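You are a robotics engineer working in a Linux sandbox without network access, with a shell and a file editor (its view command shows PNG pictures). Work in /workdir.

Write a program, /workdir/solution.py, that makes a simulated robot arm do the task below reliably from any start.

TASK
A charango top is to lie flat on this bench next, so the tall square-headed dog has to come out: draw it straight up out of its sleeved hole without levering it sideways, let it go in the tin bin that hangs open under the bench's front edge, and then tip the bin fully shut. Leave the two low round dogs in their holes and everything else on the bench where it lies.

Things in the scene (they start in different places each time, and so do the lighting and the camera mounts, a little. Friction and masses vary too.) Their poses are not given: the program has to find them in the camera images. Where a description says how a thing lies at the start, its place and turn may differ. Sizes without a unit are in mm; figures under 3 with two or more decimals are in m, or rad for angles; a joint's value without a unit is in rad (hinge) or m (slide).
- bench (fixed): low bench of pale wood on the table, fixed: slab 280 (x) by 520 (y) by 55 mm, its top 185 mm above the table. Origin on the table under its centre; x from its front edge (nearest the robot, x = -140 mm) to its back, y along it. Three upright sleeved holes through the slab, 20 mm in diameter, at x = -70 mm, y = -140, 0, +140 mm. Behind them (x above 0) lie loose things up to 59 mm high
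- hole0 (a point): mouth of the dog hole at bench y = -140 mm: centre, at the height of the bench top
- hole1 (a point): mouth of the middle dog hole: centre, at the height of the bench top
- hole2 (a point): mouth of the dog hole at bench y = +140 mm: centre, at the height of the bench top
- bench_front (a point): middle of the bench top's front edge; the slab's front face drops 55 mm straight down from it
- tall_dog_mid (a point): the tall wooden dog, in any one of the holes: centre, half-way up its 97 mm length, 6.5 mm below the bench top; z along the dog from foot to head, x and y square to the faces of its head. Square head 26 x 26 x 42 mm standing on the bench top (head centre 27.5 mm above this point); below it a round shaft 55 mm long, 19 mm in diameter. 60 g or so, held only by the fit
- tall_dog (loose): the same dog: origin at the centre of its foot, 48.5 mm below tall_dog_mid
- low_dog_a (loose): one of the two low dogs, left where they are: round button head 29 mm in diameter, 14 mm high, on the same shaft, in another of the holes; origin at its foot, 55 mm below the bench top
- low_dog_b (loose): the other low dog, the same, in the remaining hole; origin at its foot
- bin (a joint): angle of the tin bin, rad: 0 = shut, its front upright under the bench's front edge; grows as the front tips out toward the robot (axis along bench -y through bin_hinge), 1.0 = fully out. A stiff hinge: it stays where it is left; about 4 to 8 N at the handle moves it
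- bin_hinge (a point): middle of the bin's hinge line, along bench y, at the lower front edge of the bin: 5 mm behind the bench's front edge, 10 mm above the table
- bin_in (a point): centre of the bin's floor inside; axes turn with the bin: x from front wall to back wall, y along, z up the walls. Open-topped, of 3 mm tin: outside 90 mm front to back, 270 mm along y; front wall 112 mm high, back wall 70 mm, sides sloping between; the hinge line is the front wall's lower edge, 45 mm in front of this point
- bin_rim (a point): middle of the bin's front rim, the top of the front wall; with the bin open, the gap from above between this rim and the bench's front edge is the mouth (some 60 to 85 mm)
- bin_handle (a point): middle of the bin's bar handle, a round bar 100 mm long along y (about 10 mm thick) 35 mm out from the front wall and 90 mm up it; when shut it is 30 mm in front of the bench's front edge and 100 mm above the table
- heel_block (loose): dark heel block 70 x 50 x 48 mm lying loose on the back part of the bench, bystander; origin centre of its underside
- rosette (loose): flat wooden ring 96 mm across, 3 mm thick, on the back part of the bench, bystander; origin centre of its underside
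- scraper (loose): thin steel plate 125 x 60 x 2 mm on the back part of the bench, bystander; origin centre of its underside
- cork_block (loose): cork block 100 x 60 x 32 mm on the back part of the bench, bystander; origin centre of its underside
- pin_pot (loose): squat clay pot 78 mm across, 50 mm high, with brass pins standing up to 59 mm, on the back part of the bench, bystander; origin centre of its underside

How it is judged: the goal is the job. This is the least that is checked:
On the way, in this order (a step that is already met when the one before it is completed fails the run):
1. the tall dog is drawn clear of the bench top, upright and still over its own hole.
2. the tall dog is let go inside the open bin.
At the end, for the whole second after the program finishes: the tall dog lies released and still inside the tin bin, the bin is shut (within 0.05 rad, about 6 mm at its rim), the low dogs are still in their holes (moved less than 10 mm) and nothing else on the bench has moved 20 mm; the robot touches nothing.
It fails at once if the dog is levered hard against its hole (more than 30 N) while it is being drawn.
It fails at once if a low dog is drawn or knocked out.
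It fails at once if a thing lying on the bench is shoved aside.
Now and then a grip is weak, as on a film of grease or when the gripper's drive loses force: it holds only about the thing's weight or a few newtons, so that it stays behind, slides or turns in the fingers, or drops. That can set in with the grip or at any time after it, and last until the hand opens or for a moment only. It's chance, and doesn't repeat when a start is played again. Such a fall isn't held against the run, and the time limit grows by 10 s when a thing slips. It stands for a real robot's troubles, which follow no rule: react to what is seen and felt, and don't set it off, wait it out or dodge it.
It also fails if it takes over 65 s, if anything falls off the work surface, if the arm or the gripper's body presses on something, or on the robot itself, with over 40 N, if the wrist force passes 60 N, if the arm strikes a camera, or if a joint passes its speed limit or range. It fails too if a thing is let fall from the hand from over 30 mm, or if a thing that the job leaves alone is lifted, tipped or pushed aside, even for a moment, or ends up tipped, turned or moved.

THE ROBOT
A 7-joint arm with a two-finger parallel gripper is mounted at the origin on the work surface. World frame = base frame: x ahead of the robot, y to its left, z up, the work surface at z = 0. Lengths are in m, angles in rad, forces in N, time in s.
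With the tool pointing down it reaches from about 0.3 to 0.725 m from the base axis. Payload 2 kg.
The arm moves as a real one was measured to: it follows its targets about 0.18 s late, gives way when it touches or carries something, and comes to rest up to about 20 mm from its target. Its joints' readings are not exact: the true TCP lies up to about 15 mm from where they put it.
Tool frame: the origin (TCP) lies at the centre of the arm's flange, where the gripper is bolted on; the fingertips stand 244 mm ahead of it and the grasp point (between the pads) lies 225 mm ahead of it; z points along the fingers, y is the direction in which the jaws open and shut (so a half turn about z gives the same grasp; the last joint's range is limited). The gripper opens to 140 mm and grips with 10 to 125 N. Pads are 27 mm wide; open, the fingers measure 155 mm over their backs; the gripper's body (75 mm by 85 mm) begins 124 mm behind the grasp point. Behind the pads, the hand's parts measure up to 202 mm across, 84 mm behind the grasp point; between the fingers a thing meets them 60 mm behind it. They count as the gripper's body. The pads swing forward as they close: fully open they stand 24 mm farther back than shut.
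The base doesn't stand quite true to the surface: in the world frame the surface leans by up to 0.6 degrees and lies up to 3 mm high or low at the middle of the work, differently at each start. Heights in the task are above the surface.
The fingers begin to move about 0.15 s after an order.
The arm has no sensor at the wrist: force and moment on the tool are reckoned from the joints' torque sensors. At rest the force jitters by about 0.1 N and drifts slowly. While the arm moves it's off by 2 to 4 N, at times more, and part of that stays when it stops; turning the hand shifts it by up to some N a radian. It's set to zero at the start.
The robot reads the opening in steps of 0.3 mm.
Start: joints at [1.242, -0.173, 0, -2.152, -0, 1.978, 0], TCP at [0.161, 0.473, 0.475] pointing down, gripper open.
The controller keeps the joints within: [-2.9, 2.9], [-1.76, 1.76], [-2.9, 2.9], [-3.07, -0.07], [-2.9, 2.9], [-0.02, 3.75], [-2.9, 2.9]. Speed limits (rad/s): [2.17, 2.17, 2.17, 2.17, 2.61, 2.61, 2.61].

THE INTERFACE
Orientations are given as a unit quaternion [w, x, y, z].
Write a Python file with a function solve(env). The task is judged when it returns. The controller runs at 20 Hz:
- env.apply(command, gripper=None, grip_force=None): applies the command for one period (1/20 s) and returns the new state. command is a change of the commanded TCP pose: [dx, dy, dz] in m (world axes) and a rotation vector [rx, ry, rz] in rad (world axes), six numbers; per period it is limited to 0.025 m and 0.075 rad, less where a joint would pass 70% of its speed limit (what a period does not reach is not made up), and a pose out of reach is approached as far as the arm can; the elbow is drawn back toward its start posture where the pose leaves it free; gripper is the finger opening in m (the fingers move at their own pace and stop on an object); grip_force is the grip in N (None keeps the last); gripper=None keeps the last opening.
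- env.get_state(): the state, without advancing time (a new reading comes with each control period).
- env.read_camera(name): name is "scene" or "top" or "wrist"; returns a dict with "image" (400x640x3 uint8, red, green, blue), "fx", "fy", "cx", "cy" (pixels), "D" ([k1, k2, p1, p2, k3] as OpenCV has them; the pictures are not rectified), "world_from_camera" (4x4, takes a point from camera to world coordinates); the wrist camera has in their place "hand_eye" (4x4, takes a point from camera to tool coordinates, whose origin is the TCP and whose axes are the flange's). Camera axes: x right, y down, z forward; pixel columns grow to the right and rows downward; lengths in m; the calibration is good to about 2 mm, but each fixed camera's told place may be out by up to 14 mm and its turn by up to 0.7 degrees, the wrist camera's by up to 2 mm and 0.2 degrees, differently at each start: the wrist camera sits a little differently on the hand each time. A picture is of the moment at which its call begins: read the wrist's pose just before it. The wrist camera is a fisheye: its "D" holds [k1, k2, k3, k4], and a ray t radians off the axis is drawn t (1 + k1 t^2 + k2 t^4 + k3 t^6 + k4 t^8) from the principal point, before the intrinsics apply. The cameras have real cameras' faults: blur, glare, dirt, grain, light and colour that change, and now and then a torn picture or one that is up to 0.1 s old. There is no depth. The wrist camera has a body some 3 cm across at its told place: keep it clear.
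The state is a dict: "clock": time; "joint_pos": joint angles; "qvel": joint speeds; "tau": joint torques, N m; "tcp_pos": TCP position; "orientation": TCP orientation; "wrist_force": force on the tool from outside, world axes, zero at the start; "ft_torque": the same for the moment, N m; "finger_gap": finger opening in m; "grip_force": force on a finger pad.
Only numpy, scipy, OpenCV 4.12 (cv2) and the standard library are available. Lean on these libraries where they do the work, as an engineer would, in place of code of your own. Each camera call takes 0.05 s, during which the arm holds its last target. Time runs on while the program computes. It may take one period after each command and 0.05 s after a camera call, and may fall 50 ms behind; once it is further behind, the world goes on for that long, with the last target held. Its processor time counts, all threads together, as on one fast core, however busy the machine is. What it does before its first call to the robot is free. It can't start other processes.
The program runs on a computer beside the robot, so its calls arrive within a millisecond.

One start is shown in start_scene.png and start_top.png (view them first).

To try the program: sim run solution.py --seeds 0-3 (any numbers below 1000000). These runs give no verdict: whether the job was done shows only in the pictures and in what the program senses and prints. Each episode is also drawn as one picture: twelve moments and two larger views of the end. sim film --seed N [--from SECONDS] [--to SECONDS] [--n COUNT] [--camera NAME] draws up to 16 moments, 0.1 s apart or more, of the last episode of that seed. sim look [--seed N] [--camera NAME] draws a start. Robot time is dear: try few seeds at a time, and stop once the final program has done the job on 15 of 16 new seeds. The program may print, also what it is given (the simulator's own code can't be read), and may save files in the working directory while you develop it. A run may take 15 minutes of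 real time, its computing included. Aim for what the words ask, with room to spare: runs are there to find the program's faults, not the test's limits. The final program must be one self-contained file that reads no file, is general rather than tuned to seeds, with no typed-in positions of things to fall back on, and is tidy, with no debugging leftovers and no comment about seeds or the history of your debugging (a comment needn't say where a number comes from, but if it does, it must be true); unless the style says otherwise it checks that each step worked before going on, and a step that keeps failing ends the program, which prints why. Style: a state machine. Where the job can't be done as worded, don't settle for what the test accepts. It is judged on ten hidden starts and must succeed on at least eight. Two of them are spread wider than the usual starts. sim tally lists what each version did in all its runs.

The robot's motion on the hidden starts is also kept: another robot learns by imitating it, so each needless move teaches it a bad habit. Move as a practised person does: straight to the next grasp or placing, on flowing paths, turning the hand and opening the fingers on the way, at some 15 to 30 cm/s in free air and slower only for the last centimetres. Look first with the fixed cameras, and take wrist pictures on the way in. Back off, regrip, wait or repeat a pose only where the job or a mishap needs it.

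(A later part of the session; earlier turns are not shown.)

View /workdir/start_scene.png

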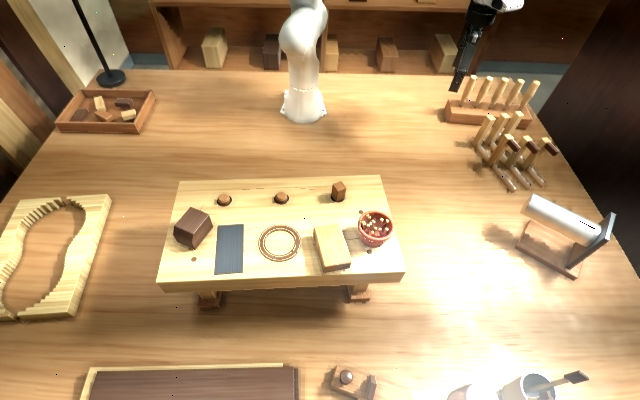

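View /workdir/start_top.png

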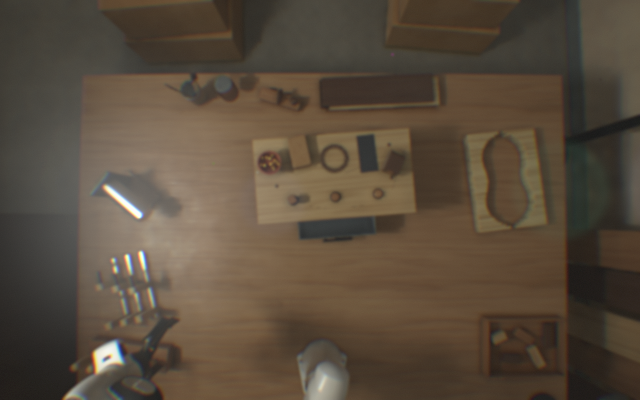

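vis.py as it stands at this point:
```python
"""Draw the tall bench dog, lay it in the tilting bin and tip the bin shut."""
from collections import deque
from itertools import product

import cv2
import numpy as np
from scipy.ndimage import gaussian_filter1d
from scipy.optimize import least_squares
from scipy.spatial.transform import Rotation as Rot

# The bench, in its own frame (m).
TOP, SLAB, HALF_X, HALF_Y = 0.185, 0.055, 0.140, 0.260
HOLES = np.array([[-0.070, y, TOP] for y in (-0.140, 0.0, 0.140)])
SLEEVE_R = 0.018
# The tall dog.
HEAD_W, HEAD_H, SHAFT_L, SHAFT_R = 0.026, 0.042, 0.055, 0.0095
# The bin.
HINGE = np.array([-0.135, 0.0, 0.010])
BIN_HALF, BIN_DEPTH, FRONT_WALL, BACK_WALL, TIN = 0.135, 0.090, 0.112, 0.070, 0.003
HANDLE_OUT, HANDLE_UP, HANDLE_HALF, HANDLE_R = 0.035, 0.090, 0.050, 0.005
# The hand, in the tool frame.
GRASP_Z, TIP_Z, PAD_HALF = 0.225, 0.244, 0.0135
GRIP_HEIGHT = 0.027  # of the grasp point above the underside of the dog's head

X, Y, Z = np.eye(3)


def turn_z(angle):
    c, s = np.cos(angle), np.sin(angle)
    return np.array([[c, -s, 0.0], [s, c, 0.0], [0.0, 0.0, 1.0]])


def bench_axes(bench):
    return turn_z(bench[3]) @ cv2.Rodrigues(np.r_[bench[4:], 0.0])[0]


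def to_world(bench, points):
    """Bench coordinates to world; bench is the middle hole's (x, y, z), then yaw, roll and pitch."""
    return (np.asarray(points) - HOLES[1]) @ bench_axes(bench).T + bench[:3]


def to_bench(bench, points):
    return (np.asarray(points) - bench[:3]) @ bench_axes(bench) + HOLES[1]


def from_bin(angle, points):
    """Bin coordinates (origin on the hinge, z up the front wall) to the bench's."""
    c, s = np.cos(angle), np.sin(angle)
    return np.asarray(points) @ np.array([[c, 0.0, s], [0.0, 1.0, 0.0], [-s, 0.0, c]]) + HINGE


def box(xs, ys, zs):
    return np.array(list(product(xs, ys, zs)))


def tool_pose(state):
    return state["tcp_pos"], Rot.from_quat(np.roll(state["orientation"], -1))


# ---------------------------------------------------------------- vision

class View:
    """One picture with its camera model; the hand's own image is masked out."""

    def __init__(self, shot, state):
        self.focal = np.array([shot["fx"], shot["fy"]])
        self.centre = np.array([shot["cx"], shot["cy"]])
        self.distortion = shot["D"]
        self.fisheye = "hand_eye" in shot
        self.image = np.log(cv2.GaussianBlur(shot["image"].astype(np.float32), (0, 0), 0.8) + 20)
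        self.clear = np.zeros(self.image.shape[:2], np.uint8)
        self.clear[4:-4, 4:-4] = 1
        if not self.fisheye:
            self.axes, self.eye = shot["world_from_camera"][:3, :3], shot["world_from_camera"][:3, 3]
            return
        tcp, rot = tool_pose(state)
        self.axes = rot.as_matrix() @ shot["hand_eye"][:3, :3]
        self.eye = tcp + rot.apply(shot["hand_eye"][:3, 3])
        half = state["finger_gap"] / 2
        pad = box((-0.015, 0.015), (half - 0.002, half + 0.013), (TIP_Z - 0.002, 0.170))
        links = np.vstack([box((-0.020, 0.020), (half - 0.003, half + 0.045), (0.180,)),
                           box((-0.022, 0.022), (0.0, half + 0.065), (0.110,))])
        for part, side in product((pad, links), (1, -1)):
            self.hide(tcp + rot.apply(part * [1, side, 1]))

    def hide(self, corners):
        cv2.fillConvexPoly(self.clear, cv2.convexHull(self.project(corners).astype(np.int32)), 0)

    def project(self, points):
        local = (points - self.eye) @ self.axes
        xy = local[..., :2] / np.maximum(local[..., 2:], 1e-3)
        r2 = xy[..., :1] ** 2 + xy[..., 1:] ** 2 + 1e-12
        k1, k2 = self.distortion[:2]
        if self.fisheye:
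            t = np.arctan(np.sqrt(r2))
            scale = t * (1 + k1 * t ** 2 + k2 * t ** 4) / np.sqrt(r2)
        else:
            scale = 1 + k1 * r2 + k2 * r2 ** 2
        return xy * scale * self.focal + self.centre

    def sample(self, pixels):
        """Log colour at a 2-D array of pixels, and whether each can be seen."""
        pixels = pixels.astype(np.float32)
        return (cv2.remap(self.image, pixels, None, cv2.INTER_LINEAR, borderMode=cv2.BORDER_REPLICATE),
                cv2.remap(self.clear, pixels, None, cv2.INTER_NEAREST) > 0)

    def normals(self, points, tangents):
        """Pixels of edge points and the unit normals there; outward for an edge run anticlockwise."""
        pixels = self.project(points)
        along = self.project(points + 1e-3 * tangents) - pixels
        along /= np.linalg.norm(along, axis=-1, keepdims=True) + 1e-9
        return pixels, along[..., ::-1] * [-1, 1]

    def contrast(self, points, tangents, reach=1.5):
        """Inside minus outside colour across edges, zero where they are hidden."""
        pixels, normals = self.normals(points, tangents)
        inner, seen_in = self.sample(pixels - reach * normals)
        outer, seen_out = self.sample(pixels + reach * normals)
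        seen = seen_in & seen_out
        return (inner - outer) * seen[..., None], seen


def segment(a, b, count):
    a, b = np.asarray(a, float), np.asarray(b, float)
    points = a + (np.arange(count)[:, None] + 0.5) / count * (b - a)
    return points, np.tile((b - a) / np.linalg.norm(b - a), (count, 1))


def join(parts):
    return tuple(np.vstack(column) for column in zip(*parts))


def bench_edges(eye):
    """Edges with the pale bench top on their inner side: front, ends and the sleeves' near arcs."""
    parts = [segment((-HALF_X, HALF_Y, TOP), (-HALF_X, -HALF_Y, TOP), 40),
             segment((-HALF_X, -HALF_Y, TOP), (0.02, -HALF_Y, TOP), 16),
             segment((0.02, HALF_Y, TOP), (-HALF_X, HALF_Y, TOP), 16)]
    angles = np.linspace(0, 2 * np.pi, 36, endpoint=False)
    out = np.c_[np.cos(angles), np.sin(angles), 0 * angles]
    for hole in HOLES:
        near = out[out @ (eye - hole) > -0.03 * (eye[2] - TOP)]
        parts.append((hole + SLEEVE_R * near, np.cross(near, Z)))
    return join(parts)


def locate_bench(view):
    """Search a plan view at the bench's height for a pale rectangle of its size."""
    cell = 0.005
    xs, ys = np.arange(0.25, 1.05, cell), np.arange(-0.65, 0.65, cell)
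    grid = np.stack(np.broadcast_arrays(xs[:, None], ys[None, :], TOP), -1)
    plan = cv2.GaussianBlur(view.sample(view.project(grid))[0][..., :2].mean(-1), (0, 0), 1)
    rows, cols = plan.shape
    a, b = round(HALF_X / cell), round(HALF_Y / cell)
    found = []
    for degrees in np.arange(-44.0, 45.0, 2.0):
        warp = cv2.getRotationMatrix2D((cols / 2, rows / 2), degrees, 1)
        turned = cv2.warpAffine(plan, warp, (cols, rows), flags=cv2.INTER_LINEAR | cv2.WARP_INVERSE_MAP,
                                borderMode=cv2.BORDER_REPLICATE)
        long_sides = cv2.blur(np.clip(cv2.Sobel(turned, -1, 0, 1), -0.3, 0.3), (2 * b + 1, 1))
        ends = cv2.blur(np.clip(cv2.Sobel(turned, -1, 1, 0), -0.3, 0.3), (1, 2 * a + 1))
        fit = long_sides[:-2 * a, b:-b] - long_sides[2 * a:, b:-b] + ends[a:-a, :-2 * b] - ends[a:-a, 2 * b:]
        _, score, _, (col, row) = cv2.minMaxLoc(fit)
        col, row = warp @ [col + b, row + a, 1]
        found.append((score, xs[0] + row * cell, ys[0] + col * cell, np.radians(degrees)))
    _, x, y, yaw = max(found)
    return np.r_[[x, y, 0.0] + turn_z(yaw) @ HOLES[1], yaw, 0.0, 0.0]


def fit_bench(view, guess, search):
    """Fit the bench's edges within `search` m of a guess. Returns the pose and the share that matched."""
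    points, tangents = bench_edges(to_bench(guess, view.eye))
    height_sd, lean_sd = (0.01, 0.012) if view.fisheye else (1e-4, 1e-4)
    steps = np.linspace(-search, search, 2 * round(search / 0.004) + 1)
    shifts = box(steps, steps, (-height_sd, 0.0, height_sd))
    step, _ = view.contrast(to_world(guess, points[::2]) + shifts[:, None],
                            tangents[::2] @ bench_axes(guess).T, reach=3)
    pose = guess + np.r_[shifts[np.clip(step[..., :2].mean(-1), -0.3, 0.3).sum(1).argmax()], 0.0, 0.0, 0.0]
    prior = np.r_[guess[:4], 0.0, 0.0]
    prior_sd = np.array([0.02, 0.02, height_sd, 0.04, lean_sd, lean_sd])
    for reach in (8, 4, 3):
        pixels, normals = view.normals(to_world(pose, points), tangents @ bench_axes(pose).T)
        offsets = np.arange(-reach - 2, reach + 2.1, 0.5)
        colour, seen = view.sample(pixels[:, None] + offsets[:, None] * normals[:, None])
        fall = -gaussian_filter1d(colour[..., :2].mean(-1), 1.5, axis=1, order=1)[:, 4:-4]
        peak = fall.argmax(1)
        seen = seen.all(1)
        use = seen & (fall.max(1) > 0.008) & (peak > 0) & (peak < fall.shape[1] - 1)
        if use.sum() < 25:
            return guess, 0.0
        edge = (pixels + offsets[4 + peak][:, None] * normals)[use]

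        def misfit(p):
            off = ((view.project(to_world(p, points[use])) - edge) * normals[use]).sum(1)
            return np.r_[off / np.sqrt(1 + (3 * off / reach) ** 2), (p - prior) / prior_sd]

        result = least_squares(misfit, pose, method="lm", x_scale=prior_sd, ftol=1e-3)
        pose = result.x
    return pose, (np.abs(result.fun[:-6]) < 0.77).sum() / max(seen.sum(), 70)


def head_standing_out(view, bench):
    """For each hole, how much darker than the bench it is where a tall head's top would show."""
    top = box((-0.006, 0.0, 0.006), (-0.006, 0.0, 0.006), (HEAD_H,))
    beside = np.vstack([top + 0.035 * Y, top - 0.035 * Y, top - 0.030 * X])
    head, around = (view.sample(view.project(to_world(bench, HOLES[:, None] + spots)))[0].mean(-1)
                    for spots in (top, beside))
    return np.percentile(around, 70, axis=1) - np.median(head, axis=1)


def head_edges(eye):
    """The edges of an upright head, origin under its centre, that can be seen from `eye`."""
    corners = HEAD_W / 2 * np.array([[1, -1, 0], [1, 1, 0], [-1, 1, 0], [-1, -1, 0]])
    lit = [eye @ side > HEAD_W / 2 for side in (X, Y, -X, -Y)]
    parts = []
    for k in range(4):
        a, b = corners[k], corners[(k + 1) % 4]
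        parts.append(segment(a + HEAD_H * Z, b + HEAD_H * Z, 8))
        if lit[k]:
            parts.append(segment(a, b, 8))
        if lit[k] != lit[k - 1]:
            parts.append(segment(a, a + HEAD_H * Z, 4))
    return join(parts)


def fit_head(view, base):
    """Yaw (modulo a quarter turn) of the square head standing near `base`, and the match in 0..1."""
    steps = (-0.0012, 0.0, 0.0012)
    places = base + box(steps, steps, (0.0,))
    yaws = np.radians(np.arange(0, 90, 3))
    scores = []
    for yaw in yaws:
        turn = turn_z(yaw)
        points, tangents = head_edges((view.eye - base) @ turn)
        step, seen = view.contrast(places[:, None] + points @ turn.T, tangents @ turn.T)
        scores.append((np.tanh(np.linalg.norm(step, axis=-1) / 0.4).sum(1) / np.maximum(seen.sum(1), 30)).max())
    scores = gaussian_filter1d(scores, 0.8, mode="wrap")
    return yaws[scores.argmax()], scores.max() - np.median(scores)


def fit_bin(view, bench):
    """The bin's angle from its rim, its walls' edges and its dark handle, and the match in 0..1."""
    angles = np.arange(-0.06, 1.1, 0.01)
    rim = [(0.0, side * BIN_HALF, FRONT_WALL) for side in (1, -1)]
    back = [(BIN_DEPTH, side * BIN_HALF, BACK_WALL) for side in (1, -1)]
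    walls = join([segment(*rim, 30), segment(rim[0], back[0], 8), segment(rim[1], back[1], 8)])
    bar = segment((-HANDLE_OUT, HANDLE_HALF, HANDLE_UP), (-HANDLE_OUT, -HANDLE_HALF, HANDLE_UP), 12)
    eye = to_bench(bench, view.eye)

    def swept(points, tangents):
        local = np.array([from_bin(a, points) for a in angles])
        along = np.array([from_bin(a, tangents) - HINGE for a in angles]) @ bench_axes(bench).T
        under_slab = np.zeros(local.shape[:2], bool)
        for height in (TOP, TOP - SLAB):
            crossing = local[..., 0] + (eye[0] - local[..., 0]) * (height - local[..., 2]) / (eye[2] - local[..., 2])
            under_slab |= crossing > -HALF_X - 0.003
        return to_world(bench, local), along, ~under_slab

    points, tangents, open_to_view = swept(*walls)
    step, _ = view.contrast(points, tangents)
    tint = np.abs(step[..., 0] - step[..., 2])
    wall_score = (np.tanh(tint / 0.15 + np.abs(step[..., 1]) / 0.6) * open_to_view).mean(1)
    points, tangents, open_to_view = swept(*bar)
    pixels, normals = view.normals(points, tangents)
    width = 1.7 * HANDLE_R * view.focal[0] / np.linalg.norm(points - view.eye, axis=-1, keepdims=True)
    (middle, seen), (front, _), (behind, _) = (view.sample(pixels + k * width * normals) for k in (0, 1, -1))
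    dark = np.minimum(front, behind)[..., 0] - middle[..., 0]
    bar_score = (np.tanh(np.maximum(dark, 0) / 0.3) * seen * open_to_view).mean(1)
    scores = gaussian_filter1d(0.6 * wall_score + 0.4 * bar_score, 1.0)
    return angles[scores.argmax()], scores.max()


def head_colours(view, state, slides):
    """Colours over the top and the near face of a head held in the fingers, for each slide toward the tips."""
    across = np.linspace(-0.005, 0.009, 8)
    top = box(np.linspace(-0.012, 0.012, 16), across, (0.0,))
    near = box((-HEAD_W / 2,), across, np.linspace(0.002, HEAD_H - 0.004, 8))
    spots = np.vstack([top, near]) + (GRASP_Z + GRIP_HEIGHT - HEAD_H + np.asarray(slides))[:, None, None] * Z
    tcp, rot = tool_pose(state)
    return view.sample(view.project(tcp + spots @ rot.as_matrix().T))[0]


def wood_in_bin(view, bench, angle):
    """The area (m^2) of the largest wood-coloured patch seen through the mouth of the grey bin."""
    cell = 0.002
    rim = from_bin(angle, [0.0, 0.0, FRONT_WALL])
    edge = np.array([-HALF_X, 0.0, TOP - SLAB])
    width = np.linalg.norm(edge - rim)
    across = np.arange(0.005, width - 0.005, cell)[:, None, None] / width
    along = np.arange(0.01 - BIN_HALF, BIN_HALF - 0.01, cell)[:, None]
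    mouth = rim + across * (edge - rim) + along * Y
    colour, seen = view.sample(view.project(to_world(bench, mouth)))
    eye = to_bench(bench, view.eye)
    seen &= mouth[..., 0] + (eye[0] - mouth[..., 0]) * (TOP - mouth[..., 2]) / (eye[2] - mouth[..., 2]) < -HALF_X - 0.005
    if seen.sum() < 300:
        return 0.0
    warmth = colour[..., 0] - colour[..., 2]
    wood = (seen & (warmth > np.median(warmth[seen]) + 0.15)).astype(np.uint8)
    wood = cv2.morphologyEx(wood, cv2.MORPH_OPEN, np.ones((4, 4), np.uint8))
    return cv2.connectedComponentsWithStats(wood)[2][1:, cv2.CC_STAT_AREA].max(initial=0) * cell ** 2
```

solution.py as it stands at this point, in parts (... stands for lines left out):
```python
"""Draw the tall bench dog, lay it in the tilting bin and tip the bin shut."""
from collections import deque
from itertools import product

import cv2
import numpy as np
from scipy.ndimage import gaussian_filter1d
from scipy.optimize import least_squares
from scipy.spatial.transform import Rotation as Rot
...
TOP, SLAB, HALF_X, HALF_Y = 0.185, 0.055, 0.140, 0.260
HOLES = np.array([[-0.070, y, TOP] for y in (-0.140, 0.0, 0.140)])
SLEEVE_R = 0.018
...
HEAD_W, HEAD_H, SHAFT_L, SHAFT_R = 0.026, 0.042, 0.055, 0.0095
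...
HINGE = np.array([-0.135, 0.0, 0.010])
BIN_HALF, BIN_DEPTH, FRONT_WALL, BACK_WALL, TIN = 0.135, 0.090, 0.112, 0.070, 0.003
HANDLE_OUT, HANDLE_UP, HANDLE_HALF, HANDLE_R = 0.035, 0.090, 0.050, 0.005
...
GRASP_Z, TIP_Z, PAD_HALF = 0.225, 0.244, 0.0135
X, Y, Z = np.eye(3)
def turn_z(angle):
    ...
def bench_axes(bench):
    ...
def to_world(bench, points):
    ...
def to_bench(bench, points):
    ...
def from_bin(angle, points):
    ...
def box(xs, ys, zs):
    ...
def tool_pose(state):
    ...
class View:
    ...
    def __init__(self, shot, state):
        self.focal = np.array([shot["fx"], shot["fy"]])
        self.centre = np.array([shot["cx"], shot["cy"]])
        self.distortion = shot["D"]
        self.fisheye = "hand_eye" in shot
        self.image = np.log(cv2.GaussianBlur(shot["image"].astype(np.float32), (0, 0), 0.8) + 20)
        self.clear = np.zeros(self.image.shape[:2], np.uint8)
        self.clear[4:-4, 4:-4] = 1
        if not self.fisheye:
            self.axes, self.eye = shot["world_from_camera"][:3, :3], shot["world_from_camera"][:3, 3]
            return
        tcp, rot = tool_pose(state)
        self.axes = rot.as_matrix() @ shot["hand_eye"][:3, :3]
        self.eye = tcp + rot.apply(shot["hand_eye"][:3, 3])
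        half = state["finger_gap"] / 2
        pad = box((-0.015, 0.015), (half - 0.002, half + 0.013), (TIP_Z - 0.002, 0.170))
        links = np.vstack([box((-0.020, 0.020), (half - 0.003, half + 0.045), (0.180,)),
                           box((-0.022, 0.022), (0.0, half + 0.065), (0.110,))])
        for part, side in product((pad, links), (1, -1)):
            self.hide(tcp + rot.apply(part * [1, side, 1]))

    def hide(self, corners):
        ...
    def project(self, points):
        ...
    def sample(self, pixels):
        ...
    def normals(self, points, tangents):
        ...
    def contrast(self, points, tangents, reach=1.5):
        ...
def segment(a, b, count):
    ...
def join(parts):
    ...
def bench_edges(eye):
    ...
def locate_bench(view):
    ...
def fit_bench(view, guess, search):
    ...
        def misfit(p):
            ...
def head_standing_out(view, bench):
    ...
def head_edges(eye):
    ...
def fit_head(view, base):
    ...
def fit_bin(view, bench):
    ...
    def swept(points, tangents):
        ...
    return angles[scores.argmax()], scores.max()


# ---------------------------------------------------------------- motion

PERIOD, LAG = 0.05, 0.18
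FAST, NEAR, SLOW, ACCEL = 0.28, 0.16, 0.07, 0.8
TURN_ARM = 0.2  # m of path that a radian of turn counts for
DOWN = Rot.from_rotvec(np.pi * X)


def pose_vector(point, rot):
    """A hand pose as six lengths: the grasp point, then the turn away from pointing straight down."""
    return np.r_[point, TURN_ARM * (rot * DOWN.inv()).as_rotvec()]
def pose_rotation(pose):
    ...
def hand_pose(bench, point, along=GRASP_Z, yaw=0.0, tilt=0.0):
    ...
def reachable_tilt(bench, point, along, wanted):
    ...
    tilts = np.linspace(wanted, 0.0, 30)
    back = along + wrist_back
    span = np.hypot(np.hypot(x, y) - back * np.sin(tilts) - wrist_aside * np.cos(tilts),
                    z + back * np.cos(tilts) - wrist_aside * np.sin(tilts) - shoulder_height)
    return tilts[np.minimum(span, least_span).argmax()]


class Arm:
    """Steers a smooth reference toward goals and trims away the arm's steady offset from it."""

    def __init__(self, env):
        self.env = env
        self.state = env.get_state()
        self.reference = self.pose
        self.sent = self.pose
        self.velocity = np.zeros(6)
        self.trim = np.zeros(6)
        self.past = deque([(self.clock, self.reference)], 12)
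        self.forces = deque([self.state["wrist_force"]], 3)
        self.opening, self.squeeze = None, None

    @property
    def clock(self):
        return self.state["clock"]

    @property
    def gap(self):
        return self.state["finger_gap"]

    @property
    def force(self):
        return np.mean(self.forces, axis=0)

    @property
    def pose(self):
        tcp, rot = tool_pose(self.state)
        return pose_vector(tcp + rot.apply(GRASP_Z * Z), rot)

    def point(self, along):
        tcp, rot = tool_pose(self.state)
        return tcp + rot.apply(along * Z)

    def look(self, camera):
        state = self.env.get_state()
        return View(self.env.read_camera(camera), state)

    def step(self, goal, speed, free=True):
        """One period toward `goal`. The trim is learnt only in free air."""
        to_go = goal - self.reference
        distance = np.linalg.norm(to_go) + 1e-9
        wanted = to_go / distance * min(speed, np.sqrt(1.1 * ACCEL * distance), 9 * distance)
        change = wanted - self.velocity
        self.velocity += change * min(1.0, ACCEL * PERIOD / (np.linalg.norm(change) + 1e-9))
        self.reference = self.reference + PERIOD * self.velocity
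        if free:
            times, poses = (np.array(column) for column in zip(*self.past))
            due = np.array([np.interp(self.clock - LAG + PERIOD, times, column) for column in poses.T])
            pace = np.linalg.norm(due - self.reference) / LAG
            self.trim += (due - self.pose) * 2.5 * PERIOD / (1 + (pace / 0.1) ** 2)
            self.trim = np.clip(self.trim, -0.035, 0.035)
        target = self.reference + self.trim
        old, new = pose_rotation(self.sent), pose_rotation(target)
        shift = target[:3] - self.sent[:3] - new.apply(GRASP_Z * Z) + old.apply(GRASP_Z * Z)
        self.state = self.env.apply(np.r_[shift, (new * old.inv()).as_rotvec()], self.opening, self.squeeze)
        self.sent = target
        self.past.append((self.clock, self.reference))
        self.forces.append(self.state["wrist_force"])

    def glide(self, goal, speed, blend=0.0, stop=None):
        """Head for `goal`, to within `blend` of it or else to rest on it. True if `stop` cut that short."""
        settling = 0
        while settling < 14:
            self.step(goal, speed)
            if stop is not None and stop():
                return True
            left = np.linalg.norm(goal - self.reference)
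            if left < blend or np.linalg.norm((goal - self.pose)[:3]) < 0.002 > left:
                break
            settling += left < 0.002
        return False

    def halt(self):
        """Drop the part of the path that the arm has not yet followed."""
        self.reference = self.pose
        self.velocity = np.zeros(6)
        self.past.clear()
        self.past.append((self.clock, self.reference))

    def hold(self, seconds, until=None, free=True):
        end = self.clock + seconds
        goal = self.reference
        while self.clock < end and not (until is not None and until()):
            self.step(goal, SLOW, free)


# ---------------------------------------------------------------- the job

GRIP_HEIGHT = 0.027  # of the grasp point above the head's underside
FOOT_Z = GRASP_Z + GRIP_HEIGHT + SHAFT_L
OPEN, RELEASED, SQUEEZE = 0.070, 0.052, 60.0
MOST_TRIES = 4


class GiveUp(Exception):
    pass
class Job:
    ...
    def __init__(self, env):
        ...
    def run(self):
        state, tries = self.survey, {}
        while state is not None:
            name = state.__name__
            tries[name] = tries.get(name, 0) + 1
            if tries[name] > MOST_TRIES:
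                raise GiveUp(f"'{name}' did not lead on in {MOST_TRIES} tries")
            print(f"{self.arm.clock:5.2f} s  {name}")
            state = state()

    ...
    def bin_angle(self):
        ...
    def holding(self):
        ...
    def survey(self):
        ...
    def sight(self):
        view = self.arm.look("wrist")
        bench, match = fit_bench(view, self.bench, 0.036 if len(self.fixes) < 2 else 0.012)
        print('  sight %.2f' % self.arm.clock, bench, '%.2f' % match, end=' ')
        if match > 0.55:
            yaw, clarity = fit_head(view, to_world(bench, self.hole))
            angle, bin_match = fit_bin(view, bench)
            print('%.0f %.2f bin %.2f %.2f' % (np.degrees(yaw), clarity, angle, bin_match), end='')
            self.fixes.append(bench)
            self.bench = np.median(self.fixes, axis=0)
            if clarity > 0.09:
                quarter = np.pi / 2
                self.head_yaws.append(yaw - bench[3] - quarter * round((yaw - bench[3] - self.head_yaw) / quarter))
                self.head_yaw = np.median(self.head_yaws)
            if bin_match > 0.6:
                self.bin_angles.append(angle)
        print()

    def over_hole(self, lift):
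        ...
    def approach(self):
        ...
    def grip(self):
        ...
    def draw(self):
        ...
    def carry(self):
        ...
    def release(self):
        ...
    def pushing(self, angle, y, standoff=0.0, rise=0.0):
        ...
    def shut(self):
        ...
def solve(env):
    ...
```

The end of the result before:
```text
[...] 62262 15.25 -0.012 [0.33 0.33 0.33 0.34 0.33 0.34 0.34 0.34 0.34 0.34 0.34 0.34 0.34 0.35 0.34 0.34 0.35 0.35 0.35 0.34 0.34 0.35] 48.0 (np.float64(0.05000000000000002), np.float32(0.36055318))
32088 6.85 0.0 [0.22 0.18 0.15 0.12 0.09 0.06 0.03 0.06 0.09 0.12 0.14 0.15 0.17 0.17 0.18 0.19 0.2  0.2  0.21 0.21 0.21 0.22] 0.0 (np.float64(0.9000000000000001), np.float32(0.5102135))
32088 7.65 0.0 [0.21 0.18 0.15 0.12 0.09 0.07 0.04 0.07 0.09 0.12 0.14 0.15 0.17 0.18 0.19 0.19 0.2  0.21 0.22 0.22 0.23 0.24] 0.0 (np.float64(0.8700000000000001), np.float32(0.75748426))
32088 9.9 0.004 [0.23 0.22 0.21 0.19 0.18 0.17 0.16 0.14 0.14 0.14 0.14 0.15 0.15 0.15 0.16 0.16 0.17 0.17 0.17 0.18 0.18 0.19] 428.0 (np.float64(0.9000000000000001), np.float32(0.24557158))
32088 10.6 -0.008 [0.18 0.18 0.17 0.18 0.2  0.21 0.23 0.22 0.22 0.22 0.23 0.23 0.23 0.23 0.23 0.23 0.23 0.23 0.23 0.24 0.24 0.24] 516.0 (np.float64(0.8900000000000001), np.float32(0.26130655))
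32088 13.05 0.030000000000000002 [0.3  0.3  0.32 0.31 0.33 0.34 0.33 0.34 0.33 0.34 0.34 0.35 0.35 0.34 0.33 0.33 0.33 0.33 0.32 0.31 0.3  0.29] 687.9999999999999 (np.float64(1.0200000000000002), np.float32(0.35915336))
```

```bash
cd /workdir; cat >> vis.py <<'E'


def lying_dog_edges():
    """Edges of the dog lying along x, head first; origin under the head's centre."""
    a, w = HEAD_H / 2, HEAD_W / 2
    foot = -a - SHAFT_L
    return join([segment((-a, -w, HEAD_W), (a, -w, HEAD_W), 4), segment((a, w, HEAD_W), (-a, w, HEAD_W), 4),
                 segment((a, -w, HEAD_W), (a, w, HEAD_W), 4), segment((foot, SHAFT_R, w), (foot, -SHAFT_R, w), 4),
                 segment((foot, -SHAFT_R, w), (-a, -SHAFT_R, w), 4), segment((-a, SHAFT_R, w), (foot, SHAFT_R, w), 4)])


def find_lying_dog(view, bench, low, high):
    """Search between two bench corners of one height for the dog lying there: (match in 0..1, place, heading)."""
    points, tangents = lying_dog_edges()

    def best(places, heading, reach):
        turn = bench_axes(bench) @ turn_z(heading)
        step, _ = view.contrast(to_world(bench, places)[:, None] + points @ turn.T, tangents @ turn.T, reach)
        sides = np.linalg.norm(step.reshape(len(places), -1, 4, 3).mean(2), axis=-1)
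        scores = np.exp(np.log(np.tanh(sides / 0.4) + 0.02).mean(1))
        return scores.max(), places[scores.argmax()], heading

    def polish(_, place, heading):
        steps = np.arange(-0.006, 0.0061, 0.0015)
        return max((best(place + box(steps, steps, (0.0,)), heading + np.radians(change), 2)
                    for change in range(-12, 13, 3)), key=itemgetter(0))

    grid = box(np.arange(low[0], high[0], 0.006), np.arange(low[1], high[1], 0.006), (low[2],))
    rough = sorted((best(grid, heading, 4) for heading in np.radians(np.arange(0, 360, 12))), key=itemgetter(0))
    return max((polish(*candidate) for candidate in rough[-6:]), key=itemgetter(0))
E
sed -i 's/^from itertools import product/from itertools import product\nfrom operator import itemgetter/' vis.py
python3 - <<'E'
s=open('mot.py').read()
a=s.index('class Arm')
s=s[:a]+'''class Arm:
    """Steers a smooth reference toward goals and corrects the arm's offset from it."""

    def __init__(self, env):
        self.env = env
        self.state = env.get_state()
        self.reference = self.sent = self.pose
        self.velocity, self.trim, self.correction = np.zeros((3, 6))
        self.past = deque([(self.clock, self.reference)], 12)
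        self.forces = deque([self.state["wrist_force"]] * 10, 10)
        self.opening = None

    @property
    def clock(self):
        return self.state["clock"]

    @property
    def gap(self):
        return self.state["finger_gap"]

    @property
    def force(self):
        return np.mean(list(self.forces)[-3:], axis=0)

    @property
    def pose(self):
        return pose_vector(self.point(GRASP_Z), tool_pose(self.state)[1])

    def point(self, along):
        tcp, rot = tool_pose(self.state)
        return tcp + rot.apply(along * Z)

    def bumped(self):
        """A sudden change of force, which the reading's slow errors do not make."""
        return np.linalg.norm(self.forces[-1] - np.mean(list(self.forces)[:7], axis=0)) > 7.0

    def look(self, camera):
        state = self.env.get_state()
        return View(self.env.read_camera(camera), state)

    def step(self, goal, speed, free=True):
        """One period toward `goal`. The correction is adapted only in free air."""
        to_go = goal - self.reference
        distance = np.linalg.norm(to_go) + 1e-9
        wanted = to_go / distance * min(speed, np.sqrt(1.1 * ACCEL * distance), 9 * distance)
        change = wanted - self.velocity
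        self.velocity = self.velocity + change * min(1.0, ACCEL * PERIOD / (np.linalg.norm(change) + 1e-9))
        self.reference = self.reference + PERIOD * self.velocity
        if free:
            times, poses = (np.array(column) for column in zip(*self.past))
            window = self.clock - LAG + np.linspace(-0.12, 0.12, 5)
            error = np.array([np.interp(window, times, column).mean() for column in poses.T]) - self.pose
            self.trim = np.clip(self.trim + 2.0 * PERIOD * error, -0.03, 0.03)
            self.correction = self.correction + 0.6 * (self.trim + 0.8 * error - self.correction)
        target = self.reference + self.correction
        old, new = pose_rotation(self.sent), pose_rotation(target)
        shift = target[:3] - self.sent[:3] - new.apply(GRASP_Z * Z) + old.apply(GRASP_Z * Z)
        self.state = self.env.apply(np.r_[shift, (new * old.inv()).as_rotvec()], self.opening, SQUEEZE)
        self.sent = target
        self.past.append((self.clock, self.reference))
        self.forces.append(self.state["wrist_force"])

    def glide(self, goal, speed, blend=0.0, stop=None, free=True):
        """Head for `goal`, to within `blend` of it or else until the hand is there. False if `stop` cut that short."""
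        settling = 0
        while settling < 8:
            self.step(goal, speed, free)
            if stop is not None and stop():
                self.halt()
                return False
            left = np.linalg.norm(goal - self.reference)
            if left < blend or np.linalg.norm(goal - self.pose) < 0.006:
                break
            settling += left < 0.002
        return True

    def halt(self):
        """Drop the part of the path that the arm has not yet followed."""
        self.reference = self.pose
        self.velocity = np.zeros(6)
        self.past = deque([(self.clock, self.reference)], 12)
        self.forces.extend([self.forces[-1]] * 10)

    def set_fingers(self, opening):
        """Open or shut the fingers where the hand is, and wait until they are open or gripping."""
        self.opening = opening
        goal, end = self.reference, self.clock + 0.8
        while self.clock < end:
            self.step(goal, SLOW, free=False)
            if self.gap > opening - 0.010 if opening else self.state["grip_force"] > 0.7 * SQUEEZE:
                break
'''
s=s.replace("TURN_ARM = 0.2","SQUEEZE = 60.0\nTURN_ARM = 0.2")
open('mot.py','w').write(s)
s=open('vis.py').read()
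s=s.replace("        tcp, rot = tool_pose(state)\n        self.axes","        self.tool = tcp, rot = tool_pose(state)\n        self.axes")
s=s.replace("def head_colours(view, state, slides)","def head_colours(view, slides)").replace("    tcp, rot = tool_pose(state)\n    return view.sample","    tcp, rot = view.tool\n    return view.sample")
open('vis.py','w').write(s)
E
cat > job.py <<'E'


# ---------------------------------------------------------------- the job

FOOT_Z = GRASP_Z + GRIP_HEIGHT + SHAFT_L  # the held dog's foot, from the flange
OPEN, RELEASED = 0.070, 0.050
MOST_TRIES = 4


class GiveUp(Exception):
    """The job cannot go on; the message says why."""


def nearest_turn(angle, period, near=0.0):
    return angle - period * round((angle - near) / period)


class Job:
    """The state machine: each state is a method that returns the next one, or None when the job is done.

    survey -> approach -> grip -> draw -> carry -> release -> shut
    A dog that slips in its hole: reseat -> grip.  One that drops: search -> approach, pick_up or shut.
    """

    def __init__(self, env):
        self.arm = Arm(env)
        self.bench = None
        self.fixes = deque(maxlen=3)
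        self.hole = None
        self.head_yaw = 0.0
        self.head_yaws = deque(maxlen=3)
        self.bin_angles = []
        self.as_gripped = None  # the head's colours in the wrist picture when the fingers closed
        self.slide = 0.0  # how far the dog has slid toward the fingertips since
        self.fallen = None  # place and heading of a dog that lies where it dropped

    def run(self):
        state, tries = self.survey, Counter()
        while state is not None:
            name = state.__name__
            tries[name] += 1
            if tries[name] > MOST_TRIES:
                raise GiveUp(f"step '{name}' has been tried {MOST_TRIES} times without getting the job done")
            print(f"{self.arm.clock:5.2f} s  {name}")
            state = state()

    # Things known and sensed.

    @property
    def bin_angle(self):
        return np.median(self.bin_angles)

    def on_bench(self, along):
        return to_bench(self.bench, self.arm.point(along))

    def empty_handed(self):
        return self.arm.gap < 0.014

    def mishap(self):
        return self.empty_handed() or self.arm.bumped()

    def sight(self):
        """Refine the bench, the head's yaw and the bin's angle from one wrist picture."""
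        view = self.arm.look("wrist")
        bench, match = fit_bench(view, self.bench, 0.036 if len(self.fixes) < 2 else 0.012)
        DBG('  sight %.2f' % self.arm.clock, bench, '%.2f' % match)
        if match < 0.55:
            return
        self.fixes.append(bench)
        self.bench = np.median(self.fixes, axis=0)
        yaw, clarity = fit_head(view, to_world(bench, self.hole))
        if clarity > 0.09:
            self.head_yaws.append(nearest_turn(yaw - bench[3], np.pi / 2, self.head_yaw))
            self.head_yaw = np.median(self.head_yaws)
        angle, match = fit_bin(view, bench)
        if match > 0.6:
            self.bin_angles.append(angle)
        DBG('      %.0f %.2f bin %.2f %.2f' % (np.degrees(yaw), clarity, angle, match))

    def measure_slide(self):
        slides = np.arange(-0.004, 0.038, 0.002)
        change = head_colours(self.arm.look("wrist"), slides) - self.as_gripped
        change -= np.median(change, axis=1, keepdims=True)
        self.slide = max(slides[np.abs(change).mean((1, 2)).argmin()], 0.0)
        DBG('  slide', self.slide, np.abs(change).mean((1, 2)).min())

    def dog_in_bin(self):
        area = wood_in_bin(self.arm.look("wrist"), self.bench, self.bin_angle)
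        DBG('  wood', area * 1e6)
        return area > 1e-4

    # Poses.

    def over_hole(self, lift):
        return hand_pose(self.bench, self.hole + (GRIP_HEIGHT + lift) * Z, yaw=self.head_yaw)

    def leaning(self, point, along, tilt, yaw=0.0):
        return hand_pose(self.bench, point, along, yaw, reachable_tilt(self.bench, point, along, tilt))

    def pushing(self, angle, y, standoff=0.0, rise=0.0):
        """The shut fingers' side against the bin's front at a given angle, their tips a little below its rim."""
        overlap = 0.024 + 0.008 * angle
        rim = from_bin(angle, [0.0, y, FRONT_WALL])
        tilt = reachable_tilt(self.bench, rim + [-0.02 - standoff, 0.0, rise - overlap], TIP_Z, 0.42)
        lean = min(angle, tilt)
        edge = rim + overlap * np.array([np.sin(lean), 0.0, -np.cos(lean)])
        tip = edge - PAD_HALF * np.array([np.cos(tilt), 0.0, np.sin(tilt)]) + [-standoff, 0.0, rise]
        return hand_pose(self.bench, tip, TIP_Z, tilt=tilt)

    # States.

    def survey(self):
        """Find the bench, the tall dog's hole and the bin with the fixed cameras."""
        top_view, scene_view = self.arm.look("top"), self.arm.look("scene")
        (top, top_match), (scene, scene_match) = (fit_bench(view, locate_bench(view), 0.008)
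                                                  for view in (top_view, scene_view))
        darkness = head_standing_out(scene_view, scene)
        _, second, first = np.sort(darkness)
        DBG('survey', top, scene, top_match, scene_match, darkness)
        if min(top_match, scene_match) < 0.35 or np.abs(top - scene).max() > 0.07 or first < 1.3 * second + 0.01:
            return self.survey
        self.bench = (top + scene) / 2
        self.hole = HOLES[darkness.argmax()]
        self.bin_angles = [fit_bin(top_view, top)[0]]
        yaw, clarity = fit_head(scene_view, to_world(scene, self.hole))
        if clarity > 0.05:
            self.head_yaw = nearest_turn(yaw - scene[3], np.pi / 2)
        DBG('   ', self.bin_angles, np.degrees(yaw), clarity)
        self.arm.opening = OPEN
        self.arm.glide(self.over_hole(0.12), FAST, blend=0.07)
        return self.approach

    def approach(self):
        """Come down over the head, taking wrist pictures; stay above it until the hand is lined up."""
        arm = self.arm
        arm.opening = OPEN
        end = arm.clock + 4.0
        while arm.clock < end:
            self.sight()
            for _ in range(3):
                off = self.over_hole(0.0) - arm.pose
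                off = np.linalg.norm(np.r_[off[:2], 0.3 * off[3:]])
                sure = len(self.head_yaws) >= 2 and abs(self.head_yaws[-1] - self.head_yaws[-2]) < 0.15
                if sure and off < 0.008 and arm.pose[2] < self.over_hole(0.085)[2]:
                    return self.grip
                arm.step(self.over_hole(min(0.045 + off, 0.10) if sure else 0.085), 0.2)
        return self.approach

    def grip(self):
        arm = self.arm
        if arm.pose[2] > self.over_hole(0.04)[2]:
            arm.glide(self.over_hole(0.0), 0.12, blend=0.035)
            self.sight()
        if not arm.glide(self.over_hole(0.0), 0.09, stop=arm.bumped):
            arm.glide(self.over_hole(0.07), NEAR, blend=0.01)
            return self.approach
        DBG('err', (self.over_hole(0.0) - arm.pose) * 1000)
        arm.set_fingers(0.0)
        self.slide = 0.0
        if abs(arm.gap - HEAD_W) > 0.006:
            arm.set_fingers(OPEN)
            arm.glide(self.over_hole(0.07), NEAR, blend=0.01)
            return self.approach
        self.as_gripped = head_colours(arm.look("wrist"), [0.0])
        return self.draw

    def lift_to(self, height, unloaded):
        """Rise along the hole's axis, giving way to sideways force. False if the dog binds or is lost."""
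        arm = self.arm
        axis = bench_axes(self.bench)[:, 2]
        end = arm.clock + 2.5
        while self.on_bench(FOOT_Z + self.slide)[2] < TOP + height:
            force = arm.force - unloaded
            sideways = force - axis * (force @ axis)
            size = np.linalg.norm(sideways)
            if self.empty_handed() or size > 12 or np.linalg.norm(force) > 35 or arm.clock > end:
                arm.halt()
                return False
            arm.reference = arm.reference + np.r_[2e-4 * sideways * max(0.0, 1 - 2.5 / size), 0.0, 0.0, 0.0]
            arm.step(arm.reference + np.r_[0.05 * axis, 0.0, 0.0, 0.0], 0.08, free=False)
        return True

    def draw(self):
        """Draw the dog straight up, looking half-way and at the top whether it has come along."""
        unloaded = np.mean(list(self.arm.forces)[:6], axis=0)
        rising = self.lift_to(-0.032, unloaded)
        if rising:
            self.measure_slide()
            rising = self.slide < 0.005 and self.lift_to(0.005, unloaded)
        if self.empty_handed():
            return self.search
        self.measure_slide()
        if not rising or self.on_bench(FOOT_Z + self.slide)[2] < TOP - 0.008:
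            return self.reseat
        return self.carry if self.lift_to(0.005, unloaded) else self.search

    def reseat(self):
        """Let the dog back down its hole and open the hand for a fresh grip."""
        arm = self.arm
        arm.halt()
        height = max(self.on_bench(FOOT_Z + self.slide)[2] - (TOP - SHAFT_L), 0.0)
        down = np.r_[-height * bench_axes(self.bench)[:, 2], 0.0, 0.0, 0.0]
        arm.glide(arm.reference + down, SLOW, stop=arm.bumped, free=False)
        arm.set_fingers(OPEN)
        return self.grip

    def carry(self):
        """Swing the dog over the front edge and down along the bin's front wall, foot into the corner."""
        arm, foot = self.arm, FOOT_Z + self.slide
        y = np.clip(self.hole[1], -0.06, 0.06)
        rest = from_bin(self.bin_angle, [TIN + SHAFT_R + 0.004, y, TIN + 0.008])
        tilt = reachable_tilt(self.bench, rest, foot, min(self.bin_angle - 0.22, 0.55))
        axis = np.array([-np.sin(tilt), 0.0, np.cos(tilt)])
        DBG('angle', self.bin_angle, np.array(self.bin_angles), 'tilt', tilt)
        path = [([-HALF_X - 0.040, y, TOP + 0.024], 0.4 * tilt, FAST, 0.03),
                (rest + 0.085 * axis, tilt, FAST, 0.03),
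                (rest + 0.025 * axis, tilt, NEAR, 0.015),
                (rest, tilt, SLOW, 0.0)]
        for point, lean, speed, blend in path:
            if not arm.glide(self.leaning(point, foot, lean), speed, blend, stop=self.mishap):
                DBG('  mishap', arm.clock, arm.gap, self.on_bench(foot))
                break
        DBG('foot', self.on_bench(foot), rest)
        if self.empty_handed():
            return self.search
        x, _, z = self.on_bench(foot)
        if x < HINGE[0] + 0.012 and z < from_bin(self.bin_angle, FRONT_WALL * Z)[2] - 0.010:
            return self.release
        arm.glide(arm.reference + np.r_[0.03 * Z, 0.0, 0.0, 0.0], NEAR, blend=0.005)
        self.measure_slide()
        return self.carry

    def release(self):
        """Let go, and draw the fingers back out past the dog while checking that it stays in the bin."""
        arm = self.arm
        arm.set_fingers(RELEASED)
        tip = self.on_bench(TIP_Z)
        back = -tool_pose(arm.state)[1].apply(Z) @ bench_axes(self.bench)
        tilt = np.arctan2(-back[0], back[2])
        out = tip + back * (0.135 - np.linalg.norm((tip - HINGE)[::2]))
        arm.glide(self.leaning(out, TIP_Z, tilt), NEAR, blend=0.012)
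        return self.shut if self.dog_in_bin() else self.search

    def shut(self):
        """Push the bin's front beside the handle, along its arc, until the stop is felt."""
        arm, angle = self.arm, self.bin_angle
        y = np.copysign((HANDLE_HALF + BIN_HALF) / 2, self.on_bench(TIP_Z)[1])

        def close_once_clear():
            if np.linalg.norm((self.on_bench(TIP_Z) - HINGE)[::2]) > FRONT_WALL + 0.004:
                arm.opening = 0.0
            return arm.bumped()

        if not (arm.glide(self.pushing(angle, y, 0.036, 0.062), 0.2, 0.02, stop=close_once_clear)
                and arm.glide(self.pushing(angle, y, 0.016), 0.13, 0.010, stop=close_once_clear)):
            return self.look_at_bin
        unloaded, inward = arm.force, bench_axes(self.bench)[:, 0]
        push, end = 0.0, arm.clock + 5.0
        while arm.clock < end:
            goal = self.pushing(max(angle, 0.0), y, 0.1 * min(angle, 0.0))
            short = (self.pushing(0.0, y) - arm.pose)[:3] @ inward
            push = (unloaded - arm.force) @ inward
            if push > (15 if short < 0.008 else 28) or short < -0.012:
                break
            if np.linalg.norm(goal - arm.reference) < 0.015:
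                angle -= 0.06
            arm.step(goal, np.clip(3 * (short - 0.008), 0.03, 0.11), free=False)
        DBG('push', push, 'short', short * 1000)
        arm.halt()
        if push <= 15 or short >= 0.008:
            return self.look_at_bin
        arm.glide(self.pushing(0.0, y, 0.035, 0.035), NEAR)
        DBG('end', fit_bin(arm.look('wrist'), self.bench))
        return None

    # Recovery.

    def stand_off(self):
        """Rise to where the wrist camera sees the bin and the table in front of the bench."""
        arm = self.arm
        tip = self.on_bench(TIP_Z)
        if tip[2] < TOP + 0.03:
            arm.glide(arm.pose + np.r_[(TOP + 0.06 - tip[2]) * Z - 0.015 * X, 0.0, 0.0, 0.0], NEAR, blend=0.03)
        arm.glide(self.leaning([-HALF_X - 0.02, 0.0, TOP + 0.11], TIP_Z, 0.0), FAST)

    def look_at_bin(self):
        self.stand_off()
        self.bin_angles = [fit_bin(self.arm.look("wrist"), self.bench)[0]]
        self.arm.glide(self.pushing(self.bin_angle, 0.01, 0.036, 0.11), FAST, blend=0.03)
        return self.shut

    def search(self):
        """The dog has left the fingers: look for it in its hole, on the bench, in the bin and on the table."""
        arm = self.arm
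        arm.opening = OPEN
        if self.on_bench(TIP_Z)[0] > -HALF_X + 0.04:
            arm.glide(self.over_hole(0.07), NEAR)
            if fit_head(arm.look("wrist"), to_world(self.bench, self.hole))[1] > 0.09:
                self.head_yaws.clear()
                return self.approach
        self.stand_off()
        if self.dog_in_bin():
            arm.glide(self.pushing(self.bin_angle, 0.01, 0.036, 0.11), FAST, blend=0.03)
            return self.shut
        view = arm.look("wrist")
        view.hide(to_world(self.bench, box((-HALF_X, HALF_X), (-HALF_Y, HALF_Y), (TOP - SLAB, TOP))))
        view.hide(to_world(self.bench, from_bin(self.bin_angle, box((0.0, BIN_DEPTH), (-BIN_HALF, BIN_HALF), (0.0, FRONT_WALL)))))
        on_table = find_lying_dog(view, self.bench, (-0.38, -0.3, 0.0), (-HALF_X, 0.3, 0.0))
        arm.glide(self.leaning([-0.02, self.hole[1] / 2, TOP + 0.16], TIP_Z, 0.0), FAST)
        view = arm.look("wrist")
        on_top = find_lying_dog(view, self.bench, (-HALF_X, -HALF_Y, TOP), (0.0, HALF_Y, TOP))
        match, *self.fallen = max(on_table, on_top, key=itemgetter(0))
        DBG('search', on_table, on_top)
        if match > 0.45:
            return self.pick_up
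        if fit_head(view, to_world(self.bench, self.hole))[1] > 0.09:
            self.head_yaws.clear()
            return self.approach
        return self.search

    def pick_up(self):
        """Take a lying dog across its head."""
        arm = self.arm
        place, heading = self.fallen
        arm.opening = OPEN

        def above(height):
            return hand_pose(self.bench, place + height * Z, TIP_Z, nearest_turn(heading, np.pi))

        arm.glide(above(TOP + 0.10 - place[2]), FAST, blend=0.03)
        if not arm.glide(above(0.09), NEAR, stop=arm.bumped):
            return self.search
        around = np.array([0.018, 0.018, 0.0])
        match, place, seen_heading = find_lying_dog(arm.look("wrist"), self.bench, place - around, place + around)
        DBG('pick', match, place, seen_heading)
        if match < 0.45:
            return self.search
        yaw = nearest_turn(seen_heading, np.pi, nearest_turn(heading, np.pi))
        arm.opening = RELEASED
        arm.glide(hand_pose(self.bench, place + 0.04 * Z, TIP_Z, yaw), NEAR, blend=0.01)
        arm.glide(hand_pose(self.bench, place + 0.004 * Z, TIP_Z, yaw), SLOW, stop=arm.bumped)
        arm.set_fingers(0.0)
        arm.glide(hand_pose(self.bench, np.r_[place[:2], TOP + 0.05], TIP_Z, yaw), NEAR, 0.02, stop=self.empty_handed)
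        self.fallen = place, yaw
        return self.search if self.empty_handed() else self.lay_in

    def lay_in(self):
        """Turn the picked-up dog to lie along the bin and lower it onto the inside of the front wall."""
        arm = self.arm
        yaw = np.copysign(np.pi / 2, self.fallen[1])
        rest = from_bin(self.bin_angle, [TIN + 0.028, 0.0, 0.070])
        tilt = self.bin_angle - 0.33
        axis = np.array([-np.sin(tilt), 0.0, np.cos(tilt)])
        path = [([-HALF_X - 0.075, 0.0, TOP + 0.05], 0.6 * tilt, FAST, 0.03),
                (rest + 0.04 * axis, tilt, NEAR, 0.015),
                (rest, tilt, 0.05, 0.0)]
        for point, lean, speed, blend in path:
            if not arm.glide(self.leaning(point, TIP_Z, lean, yaw), speed, blend, stop=self.mishap):
                DBG('  mishap', arm.clock, arm.gap, self.on_bench(TIP_Z))
                break
        if self.empty_handed():
            return self.search
        if self.on_bench(TIP_Z)[2] > rest[2] + 0.02:
            return self.lay_in
        arm.set_fingers(HEAD_W + 0.012)
        arm.glide(self.leaning(rest + 0.10 * axis, TIP_Z, tilt, yaw), NEAR, blend=0.02)
        return self.search


def solve(env):
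    try:
        Job(env).run()
    except GiveUp as reason:
        print("Stopped:", reason)
E
sed -i 's/^from collections import deque/from collections import Counter, deque/' vis.py
cat > mk.sh <<'E'
cat vis.py mot.py job.py > full.py
grep -v '^ *DBG(' full.py > solution.py
(cat full.py; echo 'DBG=print'; cat wrap.py) > dev.py
E
sh mk.sh; sim run dev.py --seeds 0-3
```

```text
seed 0: ran (14.52 s, 0.07 s of it while the program computed)
  peaks (forces smoothed over 0.04 s; joint_speed as a share of its limit): {'wrist_N': 18.6, 'joint_speed': 0.65}
  printed:
     0.00 s  survey
    survey [ 0.6359  0.0714  0.185  -0.1533  0.     -0.    ] [ 0.6084  0.0667  0.185  -0.1376 -0.      0.    ] 0.8518518518518519 0.6850393700787402 [0.1417 0.0057 0.0029]
        [np.float64(0.8700000000000001)] 6.000000000000001 0.08891318934500059
     2.72 s  approach
      sight 2.72 [ 0.6265  0.0598  0.1955 -0.1444 -0.0023 -0.0021] 0.53
      sight 2.92 [ 0.6184  0.0548  0.1861 -0.1437  0.0069 -0.0014] 0.51
      sight 3.12 [ 0.6254  0.0573  0.1875 -0.1281 -0.015   0.001 ] 0.57
          9 0.14 bin 0.83 0.81
      sight 3.32 [ 0.6262  0.0575  0.1876 -0.1383 -0.0173  0.0007] 0.61
          9 0.15 bin 0.86 0.86
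      sight 3.52 [ 0.6266  0.0576  0.1875 -0.1417 -0.0175  0.0037] 0.66
          9 0.15 bin 0.88 0.81
     3.62 s  grip
      sight 3.92 [ 0.6281  0.0579  0.1867 -0.1515 -0.0138 -0.0021] 0.73
          6 0.17 bin 0.90 0.52
    err [-4.0282 -0.5354 -3.4992 -0.7458 -0.7057 -0.8817]
     4.87 s  draw
      slide 0.0 0.027710931
      slide 0.0 0.029357605
     6.02 s  carry
    angle 0.8650000000000001 [0.87 0.83 0.86 0.88] tilt 0.55
    foot [-0.1337 -0.0627  0.035 ] [-0.1327 -0.06    0.0297]
     8.52 s  release
      wood 548.0
     9.17 s  shut
    push 15.86696610119497 short -1.1668996198986932
    end (np.float64(0.2900000000000001), np.float32(0.31150228))
    log 32088
seed 1: ran (14.1 s)
  peaks (forces smoothed over 0.04 s; joint_speed as a share of its limit): {'wrist_N': 20.5, 'joint_speed': 0.66}
  printed:
     0.00 s  survey
    survey [0.5741 0.0349 0.185  0.1339 0.     0.    ] [ 0.5972  0.018   0.185   0.1419 -0.     -0.    ] 1.0 0.8333333333333334 [0.0808 0.3966 0.0103]
        [np.float64(0.7700000000000002)] 3.0000000000000004 0.06817711225251899
     2.40 s  approach
      sight 2.40 [ 0.5897  0.0031  0.1871  0.1307 -0.0068  0.0057] 0.89
          42 0.04 bin 0.74 0.67
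      sight 2.60 [ 0.589   0.0034  0.1863  0.1265 -0.0169  0.0022] 0.90
          51 0.04 bin 0.79 0.82
      sight 2.80 [ 0.5882  0.0032  0.186   0.1264 -0.0187  0.0019] 0.88
          0 0.12 bin 0.80 0.81
      sight 3.00 [ 0.5869  0.0031  0.1858  0.1309 -0.0196  0.0034] 0.77
          0 0.14 bin 0.80 0.75
      sight 3.20 [ 0.5864  0.0032  0.1855  0.1305 -0.0192  0.0048] 0.73
          0 0.19 bin 0.79 0.76
     3.30 s  grip
      sight 3.60 [ 0.586   0.004   0.1857  0.131  -0.0203  0.0032] 0.83
          0 0.16 bin 0.79 0.76
    err [-0.8552  0.1113 -3.5688  0.269  -0.5792 -0.7381]
     4.60 s  draw
      slide 0.0 0.05531535
      slide 0.0 0.06655764
     5.80 s  carry
    angle 0.7900000000000003 [0.77 0.74 0.79 0.8  0.8  0.79 0.79] tilt 0.55
    foot [-0.1344 -0.0005  0.0334] [-0.1312  0.      0.0295]
     8.20 s  release
      wood 576.0
     8.85 s  shut
    push 15.97692997326982 short -1.2093300278959698
    end (np.float64(0.05000000000000002), np.float32(0.35552356))
    log 62262
seed 2: ran (15.16 s, 0.06 s of it while the program computed)
  peaks (forces smoothed over 0.04 s; joint_speed as a share of its limit): {'wrist_N': 18.84, 'joint_speed': 0.62}
  printed:
     0.00 s  survey
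    survey [ 0.6092  0.0039  0.185  -0.1266 -0.     -0.    ] [ 0.5997  0.0103  0.185  -0.1074  0.      0.    ] 0.7686567164179104 0.875 [0.1924 0.0084 0.0178]
        [np.float64(0.7500000000000002)] 39.0 0.02347010635752067
     2.91 s  approach
      sight 2.91 [ 0.5987 -0.0102  0.1842 -0.1264 -0.011   0.0012] 0.99
          42 0.11 bin 0.74 0.67
      sight 3.11 [ 0.5989 -0.0113  0.1833 -0.1293 -0.009  -0.002 ] 0.97
          60 0.07 bin 0.80 0.82
      sight 3.31 [ 0.603  -0.016   0.1822 -0.149  -0.011  -0.0005] 0.97
          51 0.14 bin 0.89 0.70
      sight 3.51 [ 0.5988 -0.0117  0.182  -0.1348 -0.0131  0.0031] 0.93
          51 0.15 bin 0.81 0.78
      sight 3.71 [ 0.5988 -0.0119  0.1816 -0.1357 -0.0136  0.0033] 0.93
          51 0.14 bin 0.81 0.76
      sight 3.91 [ 0.599  -0.0118  0.181  -0.1368 -0.0154  0.0032] 0.99
          54 0.14 bin 0.82 0.54
      sight 4.11 [ 0.5989 -0.0116  0.1807 -0.135  -0.0162  0.0022] 1.00
          48 0.19 bin 0.81 0.19
     4.11 s  grip
      sight 4.46 [ 0.5981 -0.0105  0.1809 -0.1293 -0.015   0.0024] 1.00
          51 0.22 bin 0.80 0.16
    err [ 0.8278 -0.0153 -4.2577  0.167  -0.8172 -0.7952]
     5.36 s  draw
      slide 0.0 0.039050613
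      slide 0.0 0.034034543
     6.56 s  carry
    angle 0.8050000000000003 [0.75 0.74 0.8  0.89 0.81 0.81] tilt 0.55
    foot [-0.1325 -0.0618  0.0341] [-0.1315 -0.06    0.0295]
     9.26 s  release
      wood 504.0
     9.91 s  shut
    push 15.476330724868456 short -1.5400091668838551
    end (np.float64(1.3877787807814457e-17), np.float32(0.3398343))
    log 17485
seed 3: ran (14.05 s)
  peaks (forces smoothed over 0.04 s; joint_speed as a share of its limit): {'wrist_N': 18.41, 'joint_speed': 0.66}
  printed:
     0.00 s  survey
    survey [ 0.6454 -0.0212  0.185   0.023  -0.     -0.    ] [ 0.6519 -0.0099  0.185   0.0274 -0.     -0.    ] 0.7727272727272727 1.0 [0.0087 0.0139 0.4346]
        [np.float64(0.7700000000000002)] 72.0 0.0766661212337042
     2.45 s  approach
      sight 2.45 [ 0.6472 -0.0241  0.1906  0.0215 -0.0073  0.0002] 0.59
          69 0.21 bin 0.79 0.77
      sight 2.65 [ 0.6475 -0.0256  0.1889  0.0176 -0.0147 -0.0021] 0.94
          66 0.16 bin 0.82 0.90
      sight 2.85 [ 0.6475 -0.0259  0.185   0.0163 -0.0001 -0.0015] 0.90
          63 0.19 bin 0.85 0.82
      sight 3.05 [ 0.6471 -0.0258  0.1847  0.016  -0.0009 -0.0034] 0.96
          63 0.21 bin 0.92 0.64
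      sight 3.25 [ 0.647  -0.0254  0.1839  0.0157  0.     -0.0058] 0.99
          63 0.21 bin 0.85 0.45
     3.35 s  grip
      sight 3.60 [ 0.6469 -0.0244  0.1844  0.0179 -0.002  -0.0046] 0.93
          66 0.20 bin 0.84 0.44
    err [-2.6941 -1.6641 -4.5966 -0.4476 -0.9813  0.3149]
     4.50 s  draw
      slide 0.0 0.047049146
      slide 0.0 0.057890136
     5.65 s  carry
    angle 0.8200000000000001 [0.77 0.79 0.82 0.85 0.92] tilt 0.55
    foot [-0.1345  0.0588  0.0346] [-0.1318  0.06    0.0296]
     8.20 s  release
      wood 576.0
     8.85 s  shut
    push 15.431826525060352 short -1.1424572637466184
    end (np.float64(0.010000000000000009), np.float32(0.39430195))
    log 32673
seed 0 drawn, picture: /workdir/pics/film_18_0.png
seed 1 drawn, picture: /workdir/pics/film_18_1.png
seed 2 drawn, picture: /workdir/pics/film_18_2.png
seed 3 drawn, picture: /workdir/pics/film_18_3.png
4 run
```

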